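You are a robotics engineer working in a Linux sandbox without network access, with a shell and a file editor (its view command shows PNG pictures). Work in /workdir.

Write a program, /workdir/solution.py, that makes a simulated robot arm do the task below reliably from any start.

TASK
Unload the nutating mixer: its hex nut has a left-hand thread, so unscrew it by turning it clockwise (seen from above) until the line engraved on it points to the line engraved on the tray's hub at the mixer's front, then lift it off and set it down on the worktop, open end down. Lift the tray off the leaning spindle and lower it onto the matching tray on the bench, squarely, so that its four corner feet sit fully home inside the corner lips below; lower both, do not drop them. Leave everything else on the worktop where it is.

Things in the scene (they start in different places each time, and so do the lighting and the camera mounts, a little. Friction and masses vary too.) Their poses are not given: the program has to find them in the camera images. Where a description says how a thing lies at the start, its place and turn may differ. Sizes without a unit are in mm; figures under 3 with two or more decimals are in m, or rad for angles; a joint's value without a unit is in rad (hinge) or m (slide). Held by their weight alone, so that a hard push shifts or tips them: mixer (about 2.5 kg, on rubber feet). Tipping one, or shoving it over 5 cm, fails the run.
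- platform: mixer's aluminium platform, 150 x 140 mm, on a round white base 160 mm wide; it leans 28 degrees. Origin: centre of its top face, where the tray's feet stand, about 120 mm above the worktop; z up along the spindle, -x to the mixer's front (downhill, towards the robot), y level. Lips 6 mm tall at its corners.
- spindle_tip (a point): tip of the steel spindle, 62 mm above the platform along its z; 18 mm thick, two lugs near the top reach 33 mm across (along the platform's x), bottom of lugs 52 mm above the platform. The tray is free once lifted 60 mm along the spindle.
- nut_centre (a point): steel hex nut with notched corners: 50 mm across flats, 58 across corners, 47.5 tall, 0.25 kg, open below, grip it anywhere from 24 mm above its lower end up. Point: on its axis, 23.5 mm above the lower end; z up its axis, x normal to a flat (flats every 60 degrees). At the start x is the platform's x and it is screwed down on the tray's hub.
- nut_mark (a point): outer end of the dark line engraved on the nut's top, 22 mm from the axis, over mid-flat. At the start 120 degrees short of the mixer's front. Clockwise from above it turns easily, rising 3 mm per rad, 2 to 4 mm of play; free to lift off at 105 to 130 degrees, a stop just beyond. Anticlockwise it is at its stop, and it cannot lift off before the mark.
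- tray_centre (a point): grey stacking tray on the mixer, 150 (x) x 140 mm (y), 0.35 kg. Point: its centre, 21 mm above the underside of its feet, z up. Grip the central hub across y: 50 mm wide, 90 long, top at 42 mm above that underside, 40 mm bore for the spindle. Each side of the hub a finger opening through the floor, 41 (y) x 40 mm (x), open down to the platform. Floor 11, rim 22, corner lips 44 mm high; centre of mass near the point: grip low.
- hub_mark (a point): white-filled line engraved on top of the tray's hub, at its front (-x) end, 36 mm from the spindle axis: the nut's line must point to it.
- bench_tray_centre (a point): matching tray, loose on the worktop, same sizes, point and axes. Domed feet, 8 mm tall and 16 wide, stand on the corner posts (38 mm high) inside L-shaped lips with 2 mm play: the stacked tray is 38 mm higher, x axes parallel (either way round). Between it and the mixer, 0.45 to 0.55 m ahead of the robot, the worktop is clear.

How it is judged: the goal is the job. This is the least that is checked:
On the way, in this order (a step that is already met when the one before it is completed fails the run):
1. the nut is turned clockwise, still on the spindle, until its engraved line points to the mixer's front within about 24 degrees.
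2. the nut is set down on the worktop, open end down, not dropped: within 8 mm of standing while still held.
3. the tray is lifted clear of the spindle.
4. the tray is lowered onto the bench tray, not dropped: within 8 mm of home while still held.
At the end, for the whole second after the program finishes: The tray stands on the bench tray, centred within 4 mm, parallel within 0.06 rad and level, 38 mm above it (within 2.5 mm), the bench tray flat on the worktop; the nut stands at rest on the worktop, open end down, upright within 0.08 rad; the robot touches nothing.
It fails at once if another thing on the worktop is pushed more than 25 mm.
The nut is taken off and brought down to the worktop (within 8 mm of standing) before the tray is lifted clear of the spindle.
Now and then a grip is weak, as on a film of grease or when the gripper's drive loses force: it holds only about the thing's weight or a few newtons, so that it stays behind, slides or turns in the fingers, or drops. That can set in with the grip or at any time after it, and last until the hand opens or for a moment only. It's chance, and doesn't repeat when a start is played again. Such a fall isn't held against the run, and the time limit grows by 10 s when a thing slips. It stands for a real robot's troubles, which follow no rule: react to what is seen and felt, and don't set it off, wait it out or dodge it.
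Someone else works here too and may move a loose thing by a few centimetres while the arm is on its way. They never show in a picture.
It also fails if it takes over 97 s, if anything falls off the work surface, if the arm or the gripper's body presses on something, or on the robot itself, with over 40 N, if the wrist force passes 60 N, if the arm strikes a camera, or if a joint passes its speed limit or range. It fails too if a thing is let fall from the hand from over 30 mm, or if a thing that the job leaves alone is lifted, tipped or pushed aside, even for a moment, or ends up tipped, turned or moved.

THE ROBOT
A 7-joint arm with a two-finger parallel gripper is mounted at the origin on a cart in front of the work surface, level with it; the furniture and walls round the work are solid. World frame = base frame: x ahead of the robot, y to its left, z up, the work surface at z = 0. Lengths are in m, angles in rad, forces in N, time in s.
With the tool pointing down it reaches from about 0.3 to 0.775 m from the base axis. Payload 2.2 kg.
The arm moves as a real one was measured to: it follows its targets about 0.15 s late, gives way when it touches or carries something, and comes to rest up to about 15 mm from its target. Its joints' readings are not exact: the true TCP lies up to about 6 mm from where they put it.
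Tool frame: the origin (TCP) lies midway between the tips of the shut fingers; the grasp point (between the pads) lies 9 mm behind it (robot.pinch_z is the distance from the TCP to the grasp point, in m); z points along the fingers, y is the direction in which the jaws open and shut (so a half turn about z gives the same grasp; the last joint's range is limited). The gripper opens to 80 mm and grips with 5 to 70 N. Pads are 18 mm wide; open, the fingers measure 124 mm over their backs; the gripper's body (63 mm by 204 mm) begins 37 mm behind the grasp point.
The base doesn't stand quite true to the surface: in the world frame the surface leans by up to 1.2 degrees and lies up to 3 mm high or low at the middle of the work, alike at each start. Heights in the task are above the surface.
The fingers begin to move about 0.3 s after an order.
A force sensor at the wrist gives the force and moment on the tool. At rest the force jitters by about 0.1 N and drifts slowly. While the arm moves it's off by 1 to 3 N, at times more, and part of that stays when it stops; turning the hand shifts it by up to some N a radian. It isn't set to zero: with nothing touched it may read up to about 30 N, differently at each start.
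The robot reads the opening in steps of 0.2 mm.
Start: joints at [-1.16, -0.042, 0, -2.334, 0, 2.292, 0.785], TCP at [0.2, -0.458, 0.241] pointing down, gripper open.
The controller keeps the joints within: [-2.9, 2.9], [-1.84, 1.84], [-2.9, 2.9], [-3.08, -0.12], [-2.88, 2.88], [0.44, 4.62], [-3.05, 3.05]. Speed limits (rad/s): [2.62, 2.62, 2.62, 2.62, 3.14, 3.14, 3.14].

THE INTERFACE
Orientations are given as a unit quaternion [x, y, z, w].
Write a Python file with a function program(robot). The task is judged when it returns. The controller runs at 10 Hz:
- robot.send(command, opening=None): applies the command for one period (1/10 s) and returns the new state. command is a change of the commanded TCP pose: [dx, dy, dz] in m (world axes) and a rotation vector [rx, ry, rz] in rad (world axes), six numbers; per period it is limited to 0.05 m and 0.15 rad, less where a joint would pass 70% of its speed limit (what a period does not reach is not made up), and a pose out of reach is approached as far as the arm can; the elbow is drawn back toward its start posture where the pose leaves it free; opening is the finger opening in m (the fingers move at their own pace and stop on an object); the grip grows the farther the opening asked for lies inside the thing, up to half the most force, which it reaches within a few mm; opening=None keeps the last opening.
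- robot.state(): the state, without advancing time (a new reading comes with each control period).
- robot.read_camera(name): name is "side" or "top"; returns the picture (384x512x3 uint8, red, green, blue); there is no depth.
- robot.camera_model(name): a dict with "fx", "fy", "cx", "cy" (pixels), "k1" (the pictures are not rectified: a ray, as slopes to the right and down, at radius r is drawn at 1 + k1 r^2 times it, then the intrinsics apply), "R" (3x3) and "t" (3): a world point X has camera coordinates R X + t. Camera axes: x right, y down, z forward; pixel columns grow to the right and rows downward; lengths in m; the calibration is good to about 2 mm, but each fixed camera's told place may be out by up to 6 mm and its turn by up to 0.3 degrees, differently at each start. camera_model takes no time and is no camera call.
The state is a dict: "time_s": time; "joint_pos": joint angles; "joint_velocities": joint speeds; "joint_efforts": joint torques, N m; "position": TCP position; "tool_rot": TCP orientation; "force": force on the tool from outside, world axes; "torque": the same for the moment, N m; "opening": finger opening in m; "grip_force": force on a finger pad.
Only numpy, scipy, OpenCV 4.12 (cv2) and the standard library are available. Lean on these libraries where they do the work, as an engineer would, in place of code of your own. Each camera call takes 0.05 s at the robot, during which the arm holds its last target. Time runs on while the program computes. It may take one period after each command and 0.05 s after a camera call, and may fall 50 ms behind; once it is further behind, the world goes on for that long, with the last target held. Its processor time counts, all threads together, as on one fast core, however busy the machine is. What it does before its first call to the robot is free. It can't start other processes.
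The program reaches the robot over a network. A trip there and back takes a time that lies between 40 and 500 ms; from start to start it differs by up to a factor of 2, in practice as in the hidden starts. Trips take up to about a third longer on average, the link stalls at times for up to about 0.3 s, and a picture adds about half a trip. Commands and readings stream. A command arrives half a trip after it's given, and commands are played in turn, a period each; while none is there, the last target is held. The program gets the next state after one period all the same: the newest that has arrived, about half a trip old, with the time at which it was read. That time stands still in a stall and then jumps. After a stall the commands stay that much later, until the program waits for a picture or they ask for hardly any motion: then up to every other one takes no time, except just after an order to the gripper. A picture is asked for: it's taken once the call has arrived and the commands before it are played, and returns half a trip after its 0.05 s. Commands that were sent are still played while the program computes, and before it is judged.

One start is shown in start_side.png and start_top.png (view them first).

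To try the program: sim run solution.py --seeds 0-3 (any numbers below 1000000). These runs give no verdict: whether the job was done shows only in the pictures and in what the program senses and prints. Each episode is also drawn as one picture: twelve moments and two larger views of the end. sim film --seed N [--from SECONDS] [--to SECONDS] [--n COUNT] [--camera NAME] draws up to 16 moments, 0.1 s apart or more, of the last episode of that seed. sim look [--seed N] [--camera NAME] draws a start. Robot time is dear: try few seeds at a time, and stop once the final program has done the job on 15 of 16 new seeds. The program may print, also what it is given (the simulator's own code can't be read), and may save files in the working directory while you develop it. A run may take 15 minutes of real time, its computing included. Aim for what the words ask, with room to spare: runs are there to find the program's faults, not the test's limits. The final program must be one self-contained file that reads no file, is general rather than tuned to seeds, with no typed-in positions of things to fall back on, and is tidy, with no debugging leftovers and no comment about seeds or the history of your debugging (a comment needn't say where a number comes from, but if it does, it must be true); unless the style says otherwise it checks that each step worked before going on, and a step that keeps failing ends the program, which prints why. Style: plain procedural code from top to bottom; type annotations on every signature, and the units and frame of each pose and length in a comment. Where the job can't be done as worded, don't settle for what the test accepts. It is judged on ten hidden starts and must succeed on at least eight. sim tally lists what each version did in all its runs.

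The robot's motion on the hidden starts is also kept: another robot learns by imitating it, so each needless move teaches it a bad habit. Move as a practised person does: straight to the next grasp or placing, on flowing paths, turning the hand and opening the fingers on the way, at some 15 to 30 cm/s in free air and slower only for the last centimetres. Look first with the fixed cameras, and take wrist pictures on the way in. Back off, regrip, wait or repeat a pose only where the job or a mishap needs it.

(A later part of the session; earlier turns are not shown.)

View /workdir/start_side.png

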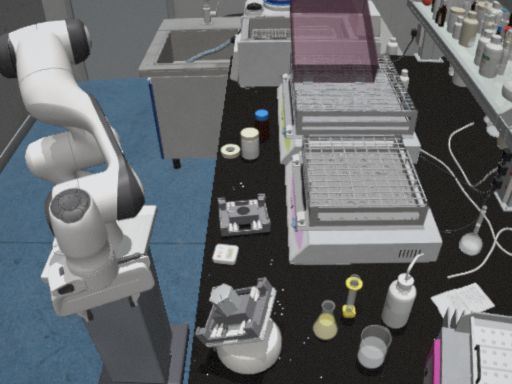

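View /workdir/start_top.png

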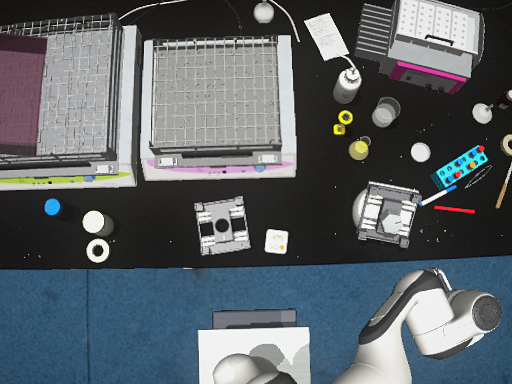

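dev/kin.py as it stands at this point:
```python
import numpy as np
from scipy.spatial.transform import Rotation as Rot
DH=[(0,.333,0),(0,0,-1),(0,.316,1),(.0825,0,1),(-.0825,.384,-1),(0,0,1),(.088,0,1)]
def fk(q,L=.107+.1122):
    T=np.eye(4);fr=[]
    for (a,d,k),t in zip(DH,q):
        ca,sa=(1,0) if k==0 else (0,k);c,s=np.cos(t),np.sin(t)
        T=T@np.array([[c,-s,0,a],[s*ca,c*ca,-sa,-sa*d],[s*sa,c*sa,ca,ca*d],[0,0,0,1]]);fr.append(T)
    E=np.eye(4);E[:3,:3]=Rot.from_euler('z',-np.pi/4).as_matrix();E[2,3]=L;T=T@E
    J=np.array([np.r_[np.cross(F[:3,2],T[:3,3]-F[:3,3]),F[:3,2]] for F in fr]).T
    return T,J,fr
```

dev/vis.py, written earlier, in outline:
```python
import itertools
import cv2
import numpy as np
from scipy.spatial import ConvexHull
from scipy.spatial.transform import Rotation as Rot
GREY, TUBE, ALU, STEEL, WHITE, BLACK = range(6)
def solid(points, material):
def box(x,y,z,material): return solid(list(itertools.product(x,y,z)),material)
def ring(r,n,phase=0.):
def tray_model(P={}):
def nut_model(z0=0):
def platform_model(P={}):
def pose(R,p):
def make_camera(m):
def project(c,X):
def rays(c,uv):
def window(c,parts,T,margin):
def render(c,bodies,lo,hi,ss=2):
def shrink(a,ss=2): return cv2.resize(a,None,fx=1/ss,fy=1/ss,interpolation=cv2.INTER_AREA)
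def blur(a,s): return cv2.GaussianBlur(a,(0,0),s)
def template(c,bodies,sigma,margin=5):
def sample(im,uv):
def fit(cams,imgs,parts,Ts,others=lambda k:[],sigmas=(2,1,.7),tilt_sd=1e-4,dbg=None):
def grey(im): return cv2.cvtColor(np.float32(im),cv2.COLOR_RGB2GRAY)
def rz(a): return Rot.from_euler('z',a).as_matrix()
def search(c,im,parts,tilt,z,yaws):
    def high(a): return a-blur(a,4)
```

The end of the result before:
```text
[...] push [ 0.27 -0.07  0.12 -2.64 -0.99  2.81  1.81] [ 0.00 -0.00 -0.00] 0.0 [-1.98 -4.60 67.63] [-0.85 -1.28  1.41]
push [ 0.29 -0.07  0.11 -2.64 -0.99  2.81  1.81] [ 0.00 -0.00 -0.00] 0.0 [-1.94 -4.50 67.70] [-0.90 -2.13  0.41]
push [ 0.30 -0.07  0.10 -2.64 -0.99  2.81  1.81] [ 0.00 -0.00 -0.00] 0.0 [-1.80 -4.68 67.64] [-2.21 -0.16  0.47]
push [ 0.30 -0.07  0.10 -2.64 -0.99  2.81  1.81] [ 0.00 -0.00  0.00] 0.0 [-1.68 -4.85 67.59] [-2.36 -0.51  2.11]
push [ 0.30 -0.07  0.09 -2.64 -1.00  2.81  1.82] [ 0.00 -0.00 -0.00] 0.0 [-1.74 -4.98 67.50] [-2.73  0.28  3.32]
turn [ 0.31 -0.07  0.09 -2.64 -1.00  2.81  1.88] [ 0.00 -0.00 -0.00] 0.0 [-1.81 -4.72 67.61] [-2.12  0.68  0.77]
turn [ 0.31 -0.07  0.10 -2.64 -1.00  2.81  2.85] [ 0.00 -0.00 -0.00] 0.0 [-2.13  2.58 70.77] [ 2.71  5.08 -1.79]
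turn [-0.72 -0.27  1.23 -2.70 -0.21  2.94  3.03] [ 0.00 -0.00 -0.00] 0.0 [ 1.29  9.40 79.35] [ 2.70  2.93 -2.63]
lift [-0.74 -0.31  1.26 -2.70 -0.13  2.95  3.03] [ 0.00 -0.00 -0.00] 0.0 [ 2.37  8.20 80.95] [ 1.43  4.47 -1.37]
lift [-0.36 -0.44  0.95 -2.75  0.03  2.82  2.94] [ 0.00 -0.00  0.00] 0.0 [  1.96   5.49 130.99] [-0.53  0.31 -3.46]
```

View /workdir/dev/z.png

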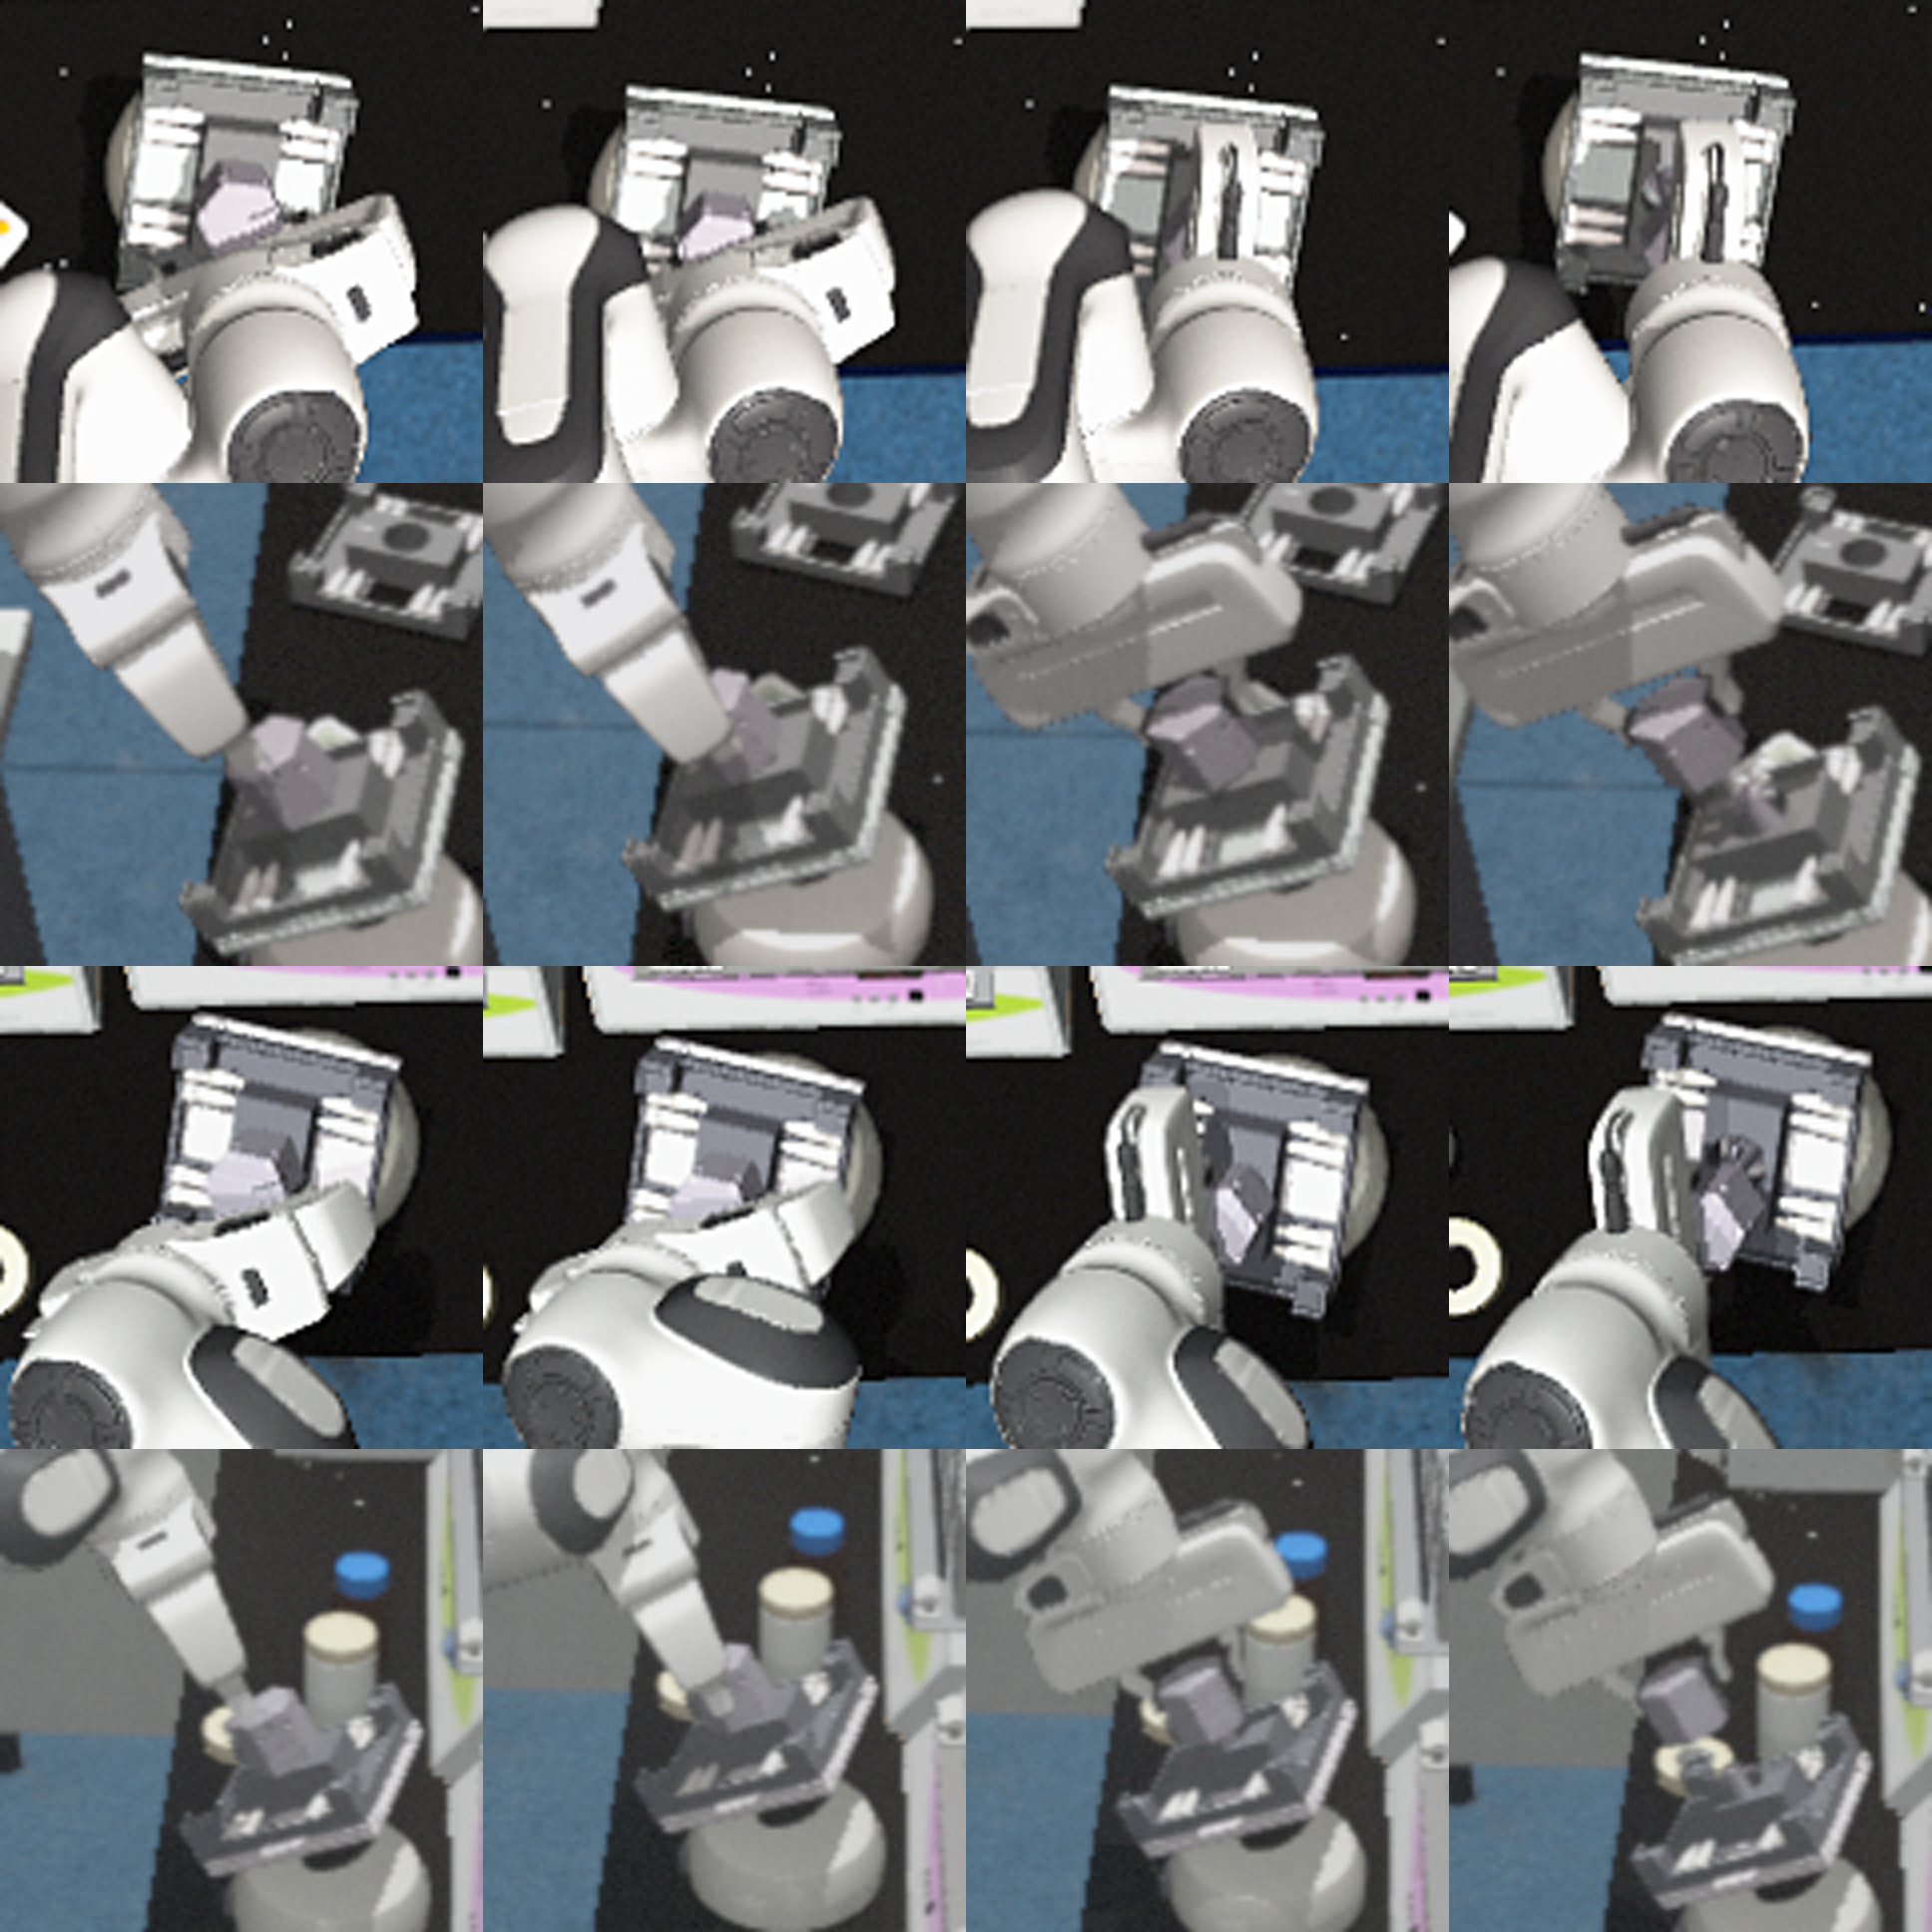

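```bash
cd /workdir/dev; cat > a3.py <<'E'
from kin import *
import pickle
from scipy.optimize import least_squares
np.set_printoptions(precision=3,suppress=True,linewidth=200,floatmode='fixed')
Q0=np.array([-1.16,-.042,0,-2.334,0,2.292,.785])
LO=np.array([-2.9,-1.84,-2.9,-3.08,-2.88,.44,-3.05]);HI=np.array([2.9,1.84,2.9,-.12,2.88,4.62,3.05])
def ik(q,T,k,lam,n=3,W=np.ones(7)):
    for i in range(n):
        F,J,_=fk(q);e=np.r_[T[:3,3]-F[:3,3],Rot.from_matrix(T[:3,:3]@F[:3,:3].T).as_rotvec()]
        P=J.T@np.linalg.inv(J@J.T+lam**2*np.eye(6));dq=P@e
        if i==0: v=np.linalg.svd(J)[2][6];dq+=k*v*(v@(W*(Q0-q)))
        q=np.clip(q+dq,LO,HI)
    return q
if __name__=='__main__':
  L=[pickle.load(open(f,'rb'))['log'] for f in ('e1_431.pkl','e1_462.pkl')]
  def run(log,*a,**k):
    q=Q0.copy();o=[]
    for t,T,s in log: q=ik(q,T,*a,**k);o.append(q)
    return np.array(o)
  for name,W in (('all',np.ones(7)),('no7',np.r_[np.ones(6),0]),('no1',np.r_[0,np.ones(6)]),('no17',np.r_[0,np.ones(5),0]),('3',np.eye(7)[2]),('234',np.r_[0,1,1,1,0,0,0])):
   for k in (.02,.05,.1,.2):
    print(name,k,[np.sqrt(np.mean((run(l[:270],k,.01,W=W)[:-4]-np.array([s['joint_pos'] for _,_,s in l[4:270]]))**2)).round(3) for l in L])
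E
python3 a3.py
```

```text
all 0.02 [np.float64(0.33), np.float64(0.572)]
all 0.05 [np.float64(0.403), np.float64(0.569)]
all 0.1 [np.float64(0.419), np.float64(0.571)]
all 0.2 [np.float64(0.426), np.float64(0.573)]
no7 0.02 [np.float64(0.255), np.float64(0.48)]
no7 0.05 [np.float64(0.305), np.float64(0.369)]
no7 0.1 [np.float64(0.321), np.float64(0.335)]
no7 0.2 [np.float64(0.328), np.float64(0.322)]
no1 0.02 [np.float64(0.439), np.float64(0.505)]
no1 0.05 [np.float64(0.492), np.float64(0.172)]
no1 0.1 [np.float64(0.507), np.float64(0.108)]
no1 0.2 [np.float64(0.514), np.float64(0.101)]
no17 0.02 [np.float64(0.054), np.float64(0.198)]
no17 0.05 [np.float64(0.036), np.float64(0.041)]
no17 0.1 [np.float64(0.039), np.float64(0.105)]
no17 0.2 [np.float64(0.066), np.float64(0.147)]
3 0.02 [np.float64(0.119), np.float64(0.19)]
3 0.05 [np.float64(0.162), np.float64(0.06)]
3 0.1 [np.float64(0.18), np.float64(0.147)]
3 0.2 [np.float64(0.189), np.float64(0.2)]
234 0.02 [np.float64(0.138), np.float64(0.148)]
234 0.05 [np.float64(0.182), np.float64(0.081)]
234 0.1 [np.float64(0.199), np.float64(0.167)]
234 0.2 [np.float64(0.206), np.float64(0.215)]
```

```bash
cd /workdir/dev; cat > a4.py <<'E'
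from a3 import *
L=[pickle.load(open(f,'rb'))['log'] for f in ('e1_431.pkl','e1_462.pkl')]
def run(log,*a,**k):
    q=Q0.copy();o=[]
    for t,T,s in log: q=ik(q,T,*a,**k);o.append(q)
    return np.array(o)
def res(p): return np.concatenate([(run(l[:270],1,.005,W=p)[:-4]-np.array([s['joint_pos'] for _,_,s in l[4:270]])).ravel() for l in L])
r=least_squares(res,np.r_[0,np.full(5,.05),0],max_nfev=8);print(r.x,np.sqrt(np.mean(r.fun**2)))
E
python3 a4.py
```

```text
[0.000 0.107 0.039 0.728 0.052 0.081 0.030] 0.02684982932367315
```

```bash
cd /workdir/dev; cat > a5.py <<'E'
from a3 import *
W=np.r_[0,np.full(5,.05),0]
L=[pickle.load(open(f,'rb'))['log'] for f in ('e1_431.pkl','e1_462.pkl')]
# regression on the samples in which joints move: error = J (a*sign(v) + b*v + c)
from scipy.spatial.transform import Slerp
def data(l,delay):
    l=[x for x in l if x[0] in('fly','pre','step','down')]
    rows=[];ys=[]
    P=np.array([T[:3,3] for _,T,_ in l]);S=Slerp(np.arange(len(l)),Rot.from_matrix([T[:3,:3] for _,T,_ in l]))
    sg=np.zeros(7)
    for i,(t,T,s) in enumerate(l):
        v=s['joint_velocities'];sg=np.where(abs(v)>.006,np.sign(v),sg)
        if i<delay+1 or (abs(v)>.006).sum()<5: continue
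        u=i-delay;p=np.array([np.interp(u,np.arange(len(l)),P[:,k]) for k in range(3)])
        e=np.r_[p-s['position'],(S(u)*Rot.from_quat(s['tool_rot']).inv()).as_rotvec()]
        J=fk(s['joint_pos'])[1];w=np.r_[1,1,1,.2,.2,.2]/(1+np.abs(v).max()*3)
        rows.append(w[:,None]*np.c_[J*sg,J*v,J]);ys.append(w*e)
    return np.vstack(rows),np.concatenate(ys)
for l in L:
  for d in (1,1.5,2,2.5,3):
    A,y=data(l,d);x=np.linalg.solve(A.T@A+1e-3*np.eye(21),A.T@y);print(d,'%.2f'%(np.std(A@x-y)*1e3),x[:7]*1e3,x[7:14],x[14:]*1e3)
l=L[0]
for i in range(50,110): print(l[i][2]['joint_velocities'],l[i][2]['joint_efforts']) if i%3==0 else 0
E
python3 a5.py
```

```text
1 1.20 [11.192 10.598  5.023  6.690 11.867  4.891 11.763] [0.129 0.189 0.105 0.211 0.162 0.214 0.192] [ 11.192  -4.629 -15.794  -2.468   7.444  14.797 -11.763]
1.5 0.92 [13.277  8.361  3.482  5.600  5.547  5.470 10.268] [0.089 0.157 0.066 0.174 0.126 0.176 0.146] [ 13.277  -4.096 -22.107  -1.767   7.866  13.778 -10.268]
2 0.70 [15.360  6.124  1.941  4.509 -0.773  6.049  8.773] [0.049 0.125 0.027 0.138 0.091 0.137 0.101] [ 15.360  -3.561 -28.419  -1.065   8.287  12.757  -8.773]
2.5 0.60 [16.288  4.551  1.873  3.857 -3.997  7.040  7.735] [ 0.005  0.087 -0.018  0.098  0.052  0.096  0.054] [ 16.288  -3.426 -31.274  -0.652   7.660  10.987  -7.735]
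3 0.58 [17.215  2.977  1.804  3.206 -7.221  8.031  6.697] [-0.040  0.050 -0.063  0.058  0.012  0.055  0.007] [ 17.215  -3.291 -34.128  -0.237   7.033   9.216  -6.697]
1 1.59 [ 0.264 12.054 -3.079  7.827 18.336  7.284 35.380] [0.148 0.175 0.151 0.175 0.084 0.191 0.068] [-41.029  -5.289  39.767   3.940  31.083  -3.177 -28.643]
1.5 1.38 [ 0.596  9.524 -3.536  7.367 13.639  7.311 30.313] [0.100 0.139 0.107 0.131 0.057 0.151 0.044] [-36.891  -2.113  34.731   4.899  24.259  -3.868 -22.266]
2 1.23 [ 0.927  6.994 -3.992  6.908  8.942  7.337 25.247] [0.052 0.103 0.063 0.088 0.030 0.110 0.020] [-32.753   1.063  29.696   5.859  17.433  -4.559 -15.889]
2.5 1.15 [ 1.251  5.167 -3.994  7.066  5.380  7.527 22.354] [ 0.005  0.062  0.014  0.041 -0.003  0.067 -0.009] [-31.691   2.792  28.259   5.747  14.484  -4.771 -13.709]
3 1.11 [ 1.574  3.339 -3.995  7.223  1.817  7.716 19.460] [-0.043  0.020 -0.035 -0.007 -0.035  0.024 -0.037] [-30.629   4.520  26.823   5.635  11.533  -4.984 -11.528]
[ 0.008 -0.000 -0.009 -0.000 -0.000 -0.001  0.000] [  0.626 -14.871   0.842  20.284   0.313   3.546  -0.511]
[ 0.001 -0.000 -0.001  0.002 -0.001 -0.000 -0.000] [  0.731 -14.922   1.028  20.455   0.081   3.669  -0.508]
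[ 0.002  0.000 -0.000 -0.001 -0.001 -0.000  0.000] [  0.558 -14.785   0.839  20.258   0.024   3.535  -0.311]
[ 0.008 -0.000 -0.007  0.001  0.000  0.001  0.000] [  0.666 -14.739   0.734  20.268  -0.126   3.550  -0.355]
[ 0.009 -0.000 -0.000  0.022 -0.001  0.000 -0.000] [  0.601 -14.645   1.062  20.604  -0.285   3.479  -0.345]
[ 0.005 -0.000 -0.006 -0.001 -0.001  0.000  0.000] [  0.639 -14.512   0.766  20.363  -0.430   3.422  -0.326]
[ 0.007  0.000 -0.007 -0.000 -0.001 -0.000 -0.000] [  0.651 -14.578   0.835  20.416  -0.452   3.449  -0.297]
[ 0.005  0.000  0.000  0.013 -0.000  0.000  0.000] [  0.566 -14.368   0.965  20.209  -0.669   3.335  -0.167]
[ 0.006  0.000 -0.007  0.001  0.000 -0.001  0.000] [  0.607 -14.377   0.854  20.427  -0.791   3.283  -0.084]
[ 0.007 -0.001 -0.007 -0.001  0.001  0.000  0.000] [  0.615 -14.382   0.905  20.265  -0.789   3.357  -0.179]
[ 0.008  0.000 -0.007 -0.000 -0.000  0.001 -0.001] [  0.610 -14.199   0.910  19.621  -0.923   3.269  -0.264]
[ 0.005  0.000 -0.005  0.001  0.001 -0.000 -0.000] [  0.610 -14.303   0.833  19.671  -0.967   3.340  -0.198]
[ 0.011  0.001 -0.025 -0.000  0.000 -0.000  0.000] [  0.606 -14.166   0.885  18.818  -0.948   3.295  -0.231]
[ 0.006  0.000 -0.004  0.000  0.000 -0.001 -0.001] [  0.726 -14.176   0.949  18.835  -0.973   3.326  -0.258]
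[ 0.004 -0.000 -0.006  0.000  0.000 -0.000 -0.001] [  0.502 -14.154   0.981  18.930  -1.087   3.345  -0.227]
[ 0.006  0.001 -0.015 -0.011 -0.001 -0.001  0.001] [  0.682 -14.266   1.067  18.784  -1.093   3.317  -0.380]
[ 0.004  0.001 -0.004  0.001 -0.000 -0.001 -0.000] [  0.671 -14.318   1.039  18.700  -1.227   3.457  -0.273]
[ 0.003  0.001 -0.001  0.001 -0.004  0.000  0.001] [  0.714 -14.336   1.179  18.652  -1.144   3.421  -0.167]
[-0.001 -0.000 -0.000 -0.001 -0.006  0.000 -0.000] [  0.543 -14.476   1.496  18.586  -1.144   3.491  -0.045]
[ 0.001  0.000  0.001 -0.000 -0.004  0.000 -0.000] [  0.581 -14.679   1.350  18.585  -1.171   3.591  -0.006]
```

```bash
cd /workdir/dev; cat > vis2.py <<'E'
from vis import *
def template(c,bodies,sigma,margin=7):
    lo,hi=window(c,*bodies[0],margin)
    face,tab,depth,D=render(c,bodies,lo,hi)
    n=tab[:,:3];lit=np.c_[np.maximum(n,0),np.maximum(-n,0)]**2
    cols=[tab[:,3]<0]+[lit[:,k]*((tab[:,3]==m)&(tab[:,4]==0)) for m in np.unique(tab[tab[:,4]==0,3]) for k in range(6)]
    cols=np.array(cols,np.float32).T;cols=cols[:,cols.any(0)]
    F=shrink(cols[face]).reshape(*(hi-lo)[::-1],-1);empty=F[...,0].copy();F=blur(F,sigma).reshape(F.shape)
    body=tab[:,4].astype(np.int8)[face]
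    own=np.where(body==0,depth,9).astype(np.float32)
    near=cv2.erode(own,np.ones((5,5),np.uint8));near=np.where(near<9,near,cv2.erode(own,np.ones((int(4*sigma)*2+7,)*2,np.uint8)))[::2,::2]
    use=(near<9)&(blur(shrink((body>0).astype(np.float32)),sigma+.5)<.05)
    v,u=np.nonzero(use)
    X=c['eye']+D[::2,::2][use]*near[use,None]
    return dict(uv=np.c_[u,v]+lo,F=F[use].astype(float),X=X,lo=lo,hi=hi,use=use,empty=empty)
OPT=dict(hp=4,gam=.5,c=2,sp=1)
def grey(im): return (255*(cv2.cvtColor(np.float32(im),cv2.COLOR_RGB2GRAY)/255)**OPT['gam'])
def spread(t,a,s):
    o=np.zeros(t['use'].shape+a.shape[1:],np.float32);o[t['use']]=a
    return blur(o,s)[t['use']]
def fit(cams,imgs,parts,Ts,others=lambda k:[],sigmas=(2,1,.6),tilt_sd=1e-4,dbg=None,yaw_sd=1):
    Ts=[T.copy() for T in Ts];R0=Ts[0][:3,:3].copy();n=len(cams)
    for sigma in sigmas:
        S=[]
        for k,(c,im,T) in enumerate(zip(cams,imgs,Ts)):
            t=template(c,[(parts,T)]+others(k),np.hypot(sigma,.4))
            crop=im[t['lo'][1]:t['hi'][1],t['lo'][0]:t['hi'][0]]
            m=np.float32(blur(t['empty'],sigma+.7)>.98)
            bg=(blur(m*crop,2)+1e-3*np.percentile(crop,10))/(blur(m,2)+1e-3)
            t['F']=np.c_[t['F'],t['F'][:,0]*bg[t['use']]/100]
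            g=blur(im,sigma);t['im']=np.dstack([g,cv2.Sobel(g,-1,1,0,ksize=1)/2,cv2.Sobel(g,-1,0,1,ksize=1)/2])
            X=t['X'];p=T[:3,3];view=p-c['eye'];view/=np.linalg.norm(view)
            t['axes']=np.linalg.svd(view[None])[2][1:]
            b=project(c,X)
            t['J']=np.stack([project(c,X+1e-4*np.cross(e,X-p))-b for e in np.eye(3)]+[project(c,X+1e-4*e)-b for e in t['axes']],-1)/1e-4
            t['w']=np.ones(len(X));t['idx']=np.r_[0:3,3+2*k,4+2*k]
            S.append(t)
        x=np.zeros(3+2*n);prior=np.diag(np.r_[tilt_sd**-2,tilt_sd**-2,yaw_sd**-2,np.full(2*n,1e3)])
        base=np.r_[Rot.from_matrix(Ts[0][:3,:3]@R0.T).as_rotvec(),np.zeros(2*n)]
        for it in range(6):
            H=prior.copy();gr=prior@(x+base)
            for t in S:
                t['score']=0;t['info']=np.zeros((2,2))
                if len(t['X'])<40: continue
                s=sample(t['im'],t['uv']+t['J']@x[t['idx']]);F=t['F'];w=t['w'][:,None];Fw=F*w
                J=s[:,1:2]*t['J'][:,0]+s[:,2:3]*t['J'][:,1]
                Y=np.c_[s[:,0],J];co=np.linalg.solve(Fw.T@F+1e-2*np.eye(F.shape[1]),Fw.T@Y);Y=Y-F@co
                r0=Y[:,0];Y=np.c_[Y,s[:,0]]
                if OPT['hp']: m=spread(t,np.c_[Y*w,w],OPT['hp']*max(sigma,1));Y=Y-m[:,:-1]/m[:,-1:]
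                r=Y[:,0];J=Y[:,1:6];sd=1.48*np.median(np.abs(r))+1
                e=np.maximum(r*r,OPT['sp']*spread(t,r*r,1.5))
                t['w']=1/(1+e/(OPT['c']*sd)**2)/(1+(r0/40)**2);Jw=J*(t['w']/sd**2/20)[:,None]
                H[np.ix_(t['idx'],t['idx'])]+=Jw.T@J;gr[t['idx']]+=Jw.T@r;t['info']=(Jw.T@J)[3:,3:]
                t['pred']=F@co[:,0];t['obs']=s[:,0];t['score']=1-np.median(np.abs(r))/np.median(np.abs(Y[:,6]));t['r']=r
            x-=np.linalg.solve(H,gr)
        for T,t in zip(Ts,S):
            T[:3,:3]=Rot.from_rotvec(x[:3]).as_matrix()@T[:3,:3];T[:3,3]+=x[t['idx'][3:]]@t['axes']
    if dbg is not None:
        for t in S:
            o=np.zeros((3,110,110),np.float32);u,v=np.clip(t['uv']-t['lo'],0,109).T
            if 'obs' in t: o[0,v,u]=t['obs'];o[1,v,u]=t['pred'];o[2,v,u]=128+3*t['r']
            dbg.append(np.hstack(o))
    return Ts,[t['score'] for t in S]
def contrast(a):
    a=blur(a,.9)-blur(a,3.5);return a/np.sqrt(blur(a*a,4)+25)
def score_map(c,C,parts,T,G):
    lo,hi=window(c,parts,T,3);face,tab,_,_=render(c,[(parts,T)],lo,hi,1)
    up=(tab[:,:3]@T[2,:3]).clip(0)
    val=255*np.sqrt(np.where(tab[:,3]<0,.1,ALBEDO[tab[:,3].astype(int)]*(.5+.5*up))).astype(np.float32)
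    t=contrast(val[face])*blur(np.float32(face>0),1)
    uv=project(c,G)-project(c,T[:3,3])+lo
    a=np.floor(uv.min(0));b=np.ceil(uv.max(0))+hi-lo+1
    area=cv2.warpAffine(C,np.float32([[1,0,-a[0]],[0,1,-a[1]]]),(b-a).astype(int))
    m=cv2.matchTemplate(area,t,cv2.TM_CCORR)/(t*t).sum()
    return m[tuple(np.round(uv-a).astype(int).T[::-1])]
def search(cams,Cs,parts,guesses,reach,step=.004):
    O=np.stack(np.meshgrid(*[np.arange(-r,r+1e-6,step) for r in reach]),-1).reshape(-1,3);out=[]
    for T in guesses:
        G=O+T[:3,3];s=np.mean([score_map(c,C,parts,T,G) for c,C in zip(cams,Cs)],0);i=s.argmax();out.append((s[i],pose(T[:3,:3],G[i])))
    return sorted(out,key=lambda a:-a[0])
def ry(a): return Rot.from_euler('y',a).as_matrix()
E
cat > t2.py <<'E'
from vis2 import *
import pickle,time,sys
np.set_printoptions(precision=1,suppress=True,linewidth=200)
TR=tray_model();MX=TR+nut_model(42)+platform_model()
out={};db={0:[],1:[]}
for k,(parts,tilt,z) in enumerate(((TR,0,0),(MX,LEAN,.12))):
  for s in range(12):
        d=pickle.load(open(f's{s}.pkl','rb'));cams=[make_camera(d[n+'_m']) for n in('top','side')];ims=[grey(d[n][0]) for n in('top','side')]
        t0=time.process_time();Cs=[contrast(i) for i in ims]
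        r=search(cams[:1],Cs,parts,[pose(rz(a)@ry(-tilt),(.5,y,z)) for a in np.radians(np.arange(-30,31,10)) for y in (-.3,0,.3)],(.16,.16,0));t1=time.process_time()
        sc,T=r[0];second=max(a for a,U in r if np.linalg.norm((U-T)[:3,3])>.05)
        s2,T2=search(cams[1:],Cs[1:],parts,[T],(.016,0,.02),.002)[0]
        Ts,q=fit(cams,ims,parts,[T,T2],tilt_sd=.03,dbg=db[k],sigmas=(1.5,.8,.6));out[s,k]=Ts
        p=fuse(cams,Ts);R=Ts[0][:3,:3];e=Rot.from_matrix(R).as_euler('ZYX');n=(R@ry(tilt))[:2,2]
        print(s,k,'%.2f %.2f %.2f'%(sc,second,s2),np.array(q)*100,p*1000,(Ts[0]-Ts[1])[:3,3]*1000,np.degrees(e),'n',np.degrees(n),round(t1-t0,2),round(time.process_time()-t1,2))
pickle.dump(out,open('poses.pkl','wb'))
for k in db: cv2.imwrite(f'z{k}.png',np.uint8(cv2.resize(np.vstack([np.hstack(db[k][2*i:2*i+2]) for i in (0,2,7,9,10,11)]),None,fx=2.5,fy=2.5,interpolation=cv2.INTER_CUBIC).clip(0,255)))
E
export OMP_NUM_THREADS=1 OPENBLAS_NUM_THREADS=1; python3 t2.py
```

```text
0 0 0.98 0.34 0.92 [89.8 82.4] [ 505.4 -126.5    3.8] [ 6.5  1.4 -4.2] [ 9.1 -0.2  1.2] n [ 0.  -1.2] 0.13 0.17
1 0 0.86 0.39 0.86 [87.7 79.5] [457.5 286.   -7.1] [-6.3  1.7  4.3] [-3.7  0.3  1.6] n [ 0.2 -1.6] 0.13 0.15
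2 0 0.86 0.38 0.92 [87.5 84.2] [ 478.1 -233.7    3.7] [ 0.7 -3.9  0.7] [-17.8   0.4   1.8] n [-0.2 -1.9] 0.13 0.19
3 0 0.76 0.39 0.84 [89.  84.2] [484.  279.7   1.7] [-4.  -2.2 -0.9] [-13.7   0.5   1.4] n [ 0.2 -1.5] 0.13 0.11
4 0 0.86 0.37 0.89 [86.9 83.9] [ 489.7 -234.1   -7.1] [-4.6 -3.8 12.2] [-13.1   0.7   2.2] n [ 0.2 -2.3] 0.08 0.13
5 0 0.95 0.35 0.96 [89.7 85.5] [458.4 203.8  11.8] [ 3.8  0.3 -9.5] [-18.5   0.8   1.6] n [ 0.2 -1.8] 0.09 0.12
6 0 0.90 0.33 0.86 [88.3 82.1] [ 468.7 -157.3    6.8] [-4.4 -3.4 -5. ] [-6.8 -0.1  1. ] n [-0.2 -0.9] 0.1 0.14
7 0 0.76 0.34 0.74 [78.9 65.1] [541.5 245.7   9.1] [ 7.4 -2.1 -5.3] [13.  -1.3  1.1] n [-1.  -1.4] 0.11 0.12
8 0 0.81 0.32 0.74 [86.7 81.8] [ 513.1 -220.4   -7.3] [-1.6 -0.7  9. ] [-5.1  0.5  1.6] n [ 0.4 -1.6] 0.11 0.15
9 0 0.65 0.37 0.78 [80.4 78. ] [528.5 110.9  10.4] [15.3 -3.4 -3.8] [16.8 -0.6  1.5] n [-0.1 -1.6] 0.11 0.11
10 0 0.87 0.33 0.78 [87.5 85.9] [ 506.7 -330.7    3.4] [ 0.8  0.  -4.6] [13.6  0.   1. ] n [ 0.2 -1. ] 0.08 0.13
11 0 0.64 0.40 0.51 [85.  82.7] [ 550.3 -285.1   -0.6] [-10.9  -3.6   3. ] [-14.6   0.5   1.5] n [ 0.1 -1.6] 0.11 0.15
0 1 0.65 0.25 0.68 [78.6 75.9] [491.8 217.9 127.3] [ 8.2  3.  -6.4] [-17.3 -27.    1.3] n [ 0.7 -1.4] 0.11 0.16
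1 1 0.54 0.25 0.56 [73.9 67.3] [ 489.7 -172.   105.5] [-7.1 -4.  19.5] [ 14.6 -27.7   2.3] n [ 0.8 -1.9] 0.12 0.17
2 1 0.57 0.31 0.74 [75.1 75.5] [473.4 299.8 131.9] [ 4.5 -1.2 -8.6] [-14.4 -27.1   1.8] n [ 0.5 -1.7] 0.09 0.12
3 1 0.71 0.24 0.72 [78.3 77.8] [ 554.5 -349.9  117.4] [-2.8  0.2  1.9] [  2.5 -27.7   0.7] n [ 0.4 -0.6] 0.09 0.15
4 1 0.54 0.26 0.68 [78. 77.] [462.6 183.9 121.3] [-0.7  1.9 -2.4] [-15.1 -27.2   1.1] n [ 0.5 -1.2] 0.09 0.12
5 1 0.81 0.28 0.82 [74.7 77.7] [ 432.3 -204.3  119.8] [ 1.  -1.8  2.5] [ -8.1 -27.7   1.8] n [ 0.1 -1.6] 0.09 0.14
6 1 0.58 0.27 0.69 [74.5 72.6] [426.5 224.6 129. ] [-5.7  1.6 -9.9] [ -4.7 -27.4   1.4] n [ 0.5 -1.3] 0.09 0.12
7 1 0.86 0.28 0.88 [80.  78.1] [ 507.1 -293.6  118.9] [ 5.2  1.4 -0.2] [ -9.8 -27.2   1.2] n [ 0.6 -1.2] 0.09 0.15
8 1 0.81 0.28 0.76 [73.5 77.1] [419.7 336.8 119.7] [-0.3 -0.4  0.5] [  9.3 -27.3   1.8] n [ 0.9 -1.5] 0.09 0.13
9 1 0.78 0.28 0.79 [70.3 65.4] [ 557.1 -295.   118.9] [10.  -0.2  3.6] [  9.1 -27.7   1.3] n [ 0.5 -1.1] 0.09 0.16
10 1 0.59 0.26 0.62 [80.7 77. ] [526.1 270.7 134.5] [  5.   -1.8 -11.1] [-12.8 -26.9   1.7] n [ 0.8 -1.8] 0.09 0.13
11 1 0.52 0.27 0.56 [56.7 72.1] [513.4 124.1 126.9] [-7.9 -2.  -7.2] [-16.8 -27.6   1.9] n [-0.1 -1.7] 0.09 0.14
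```

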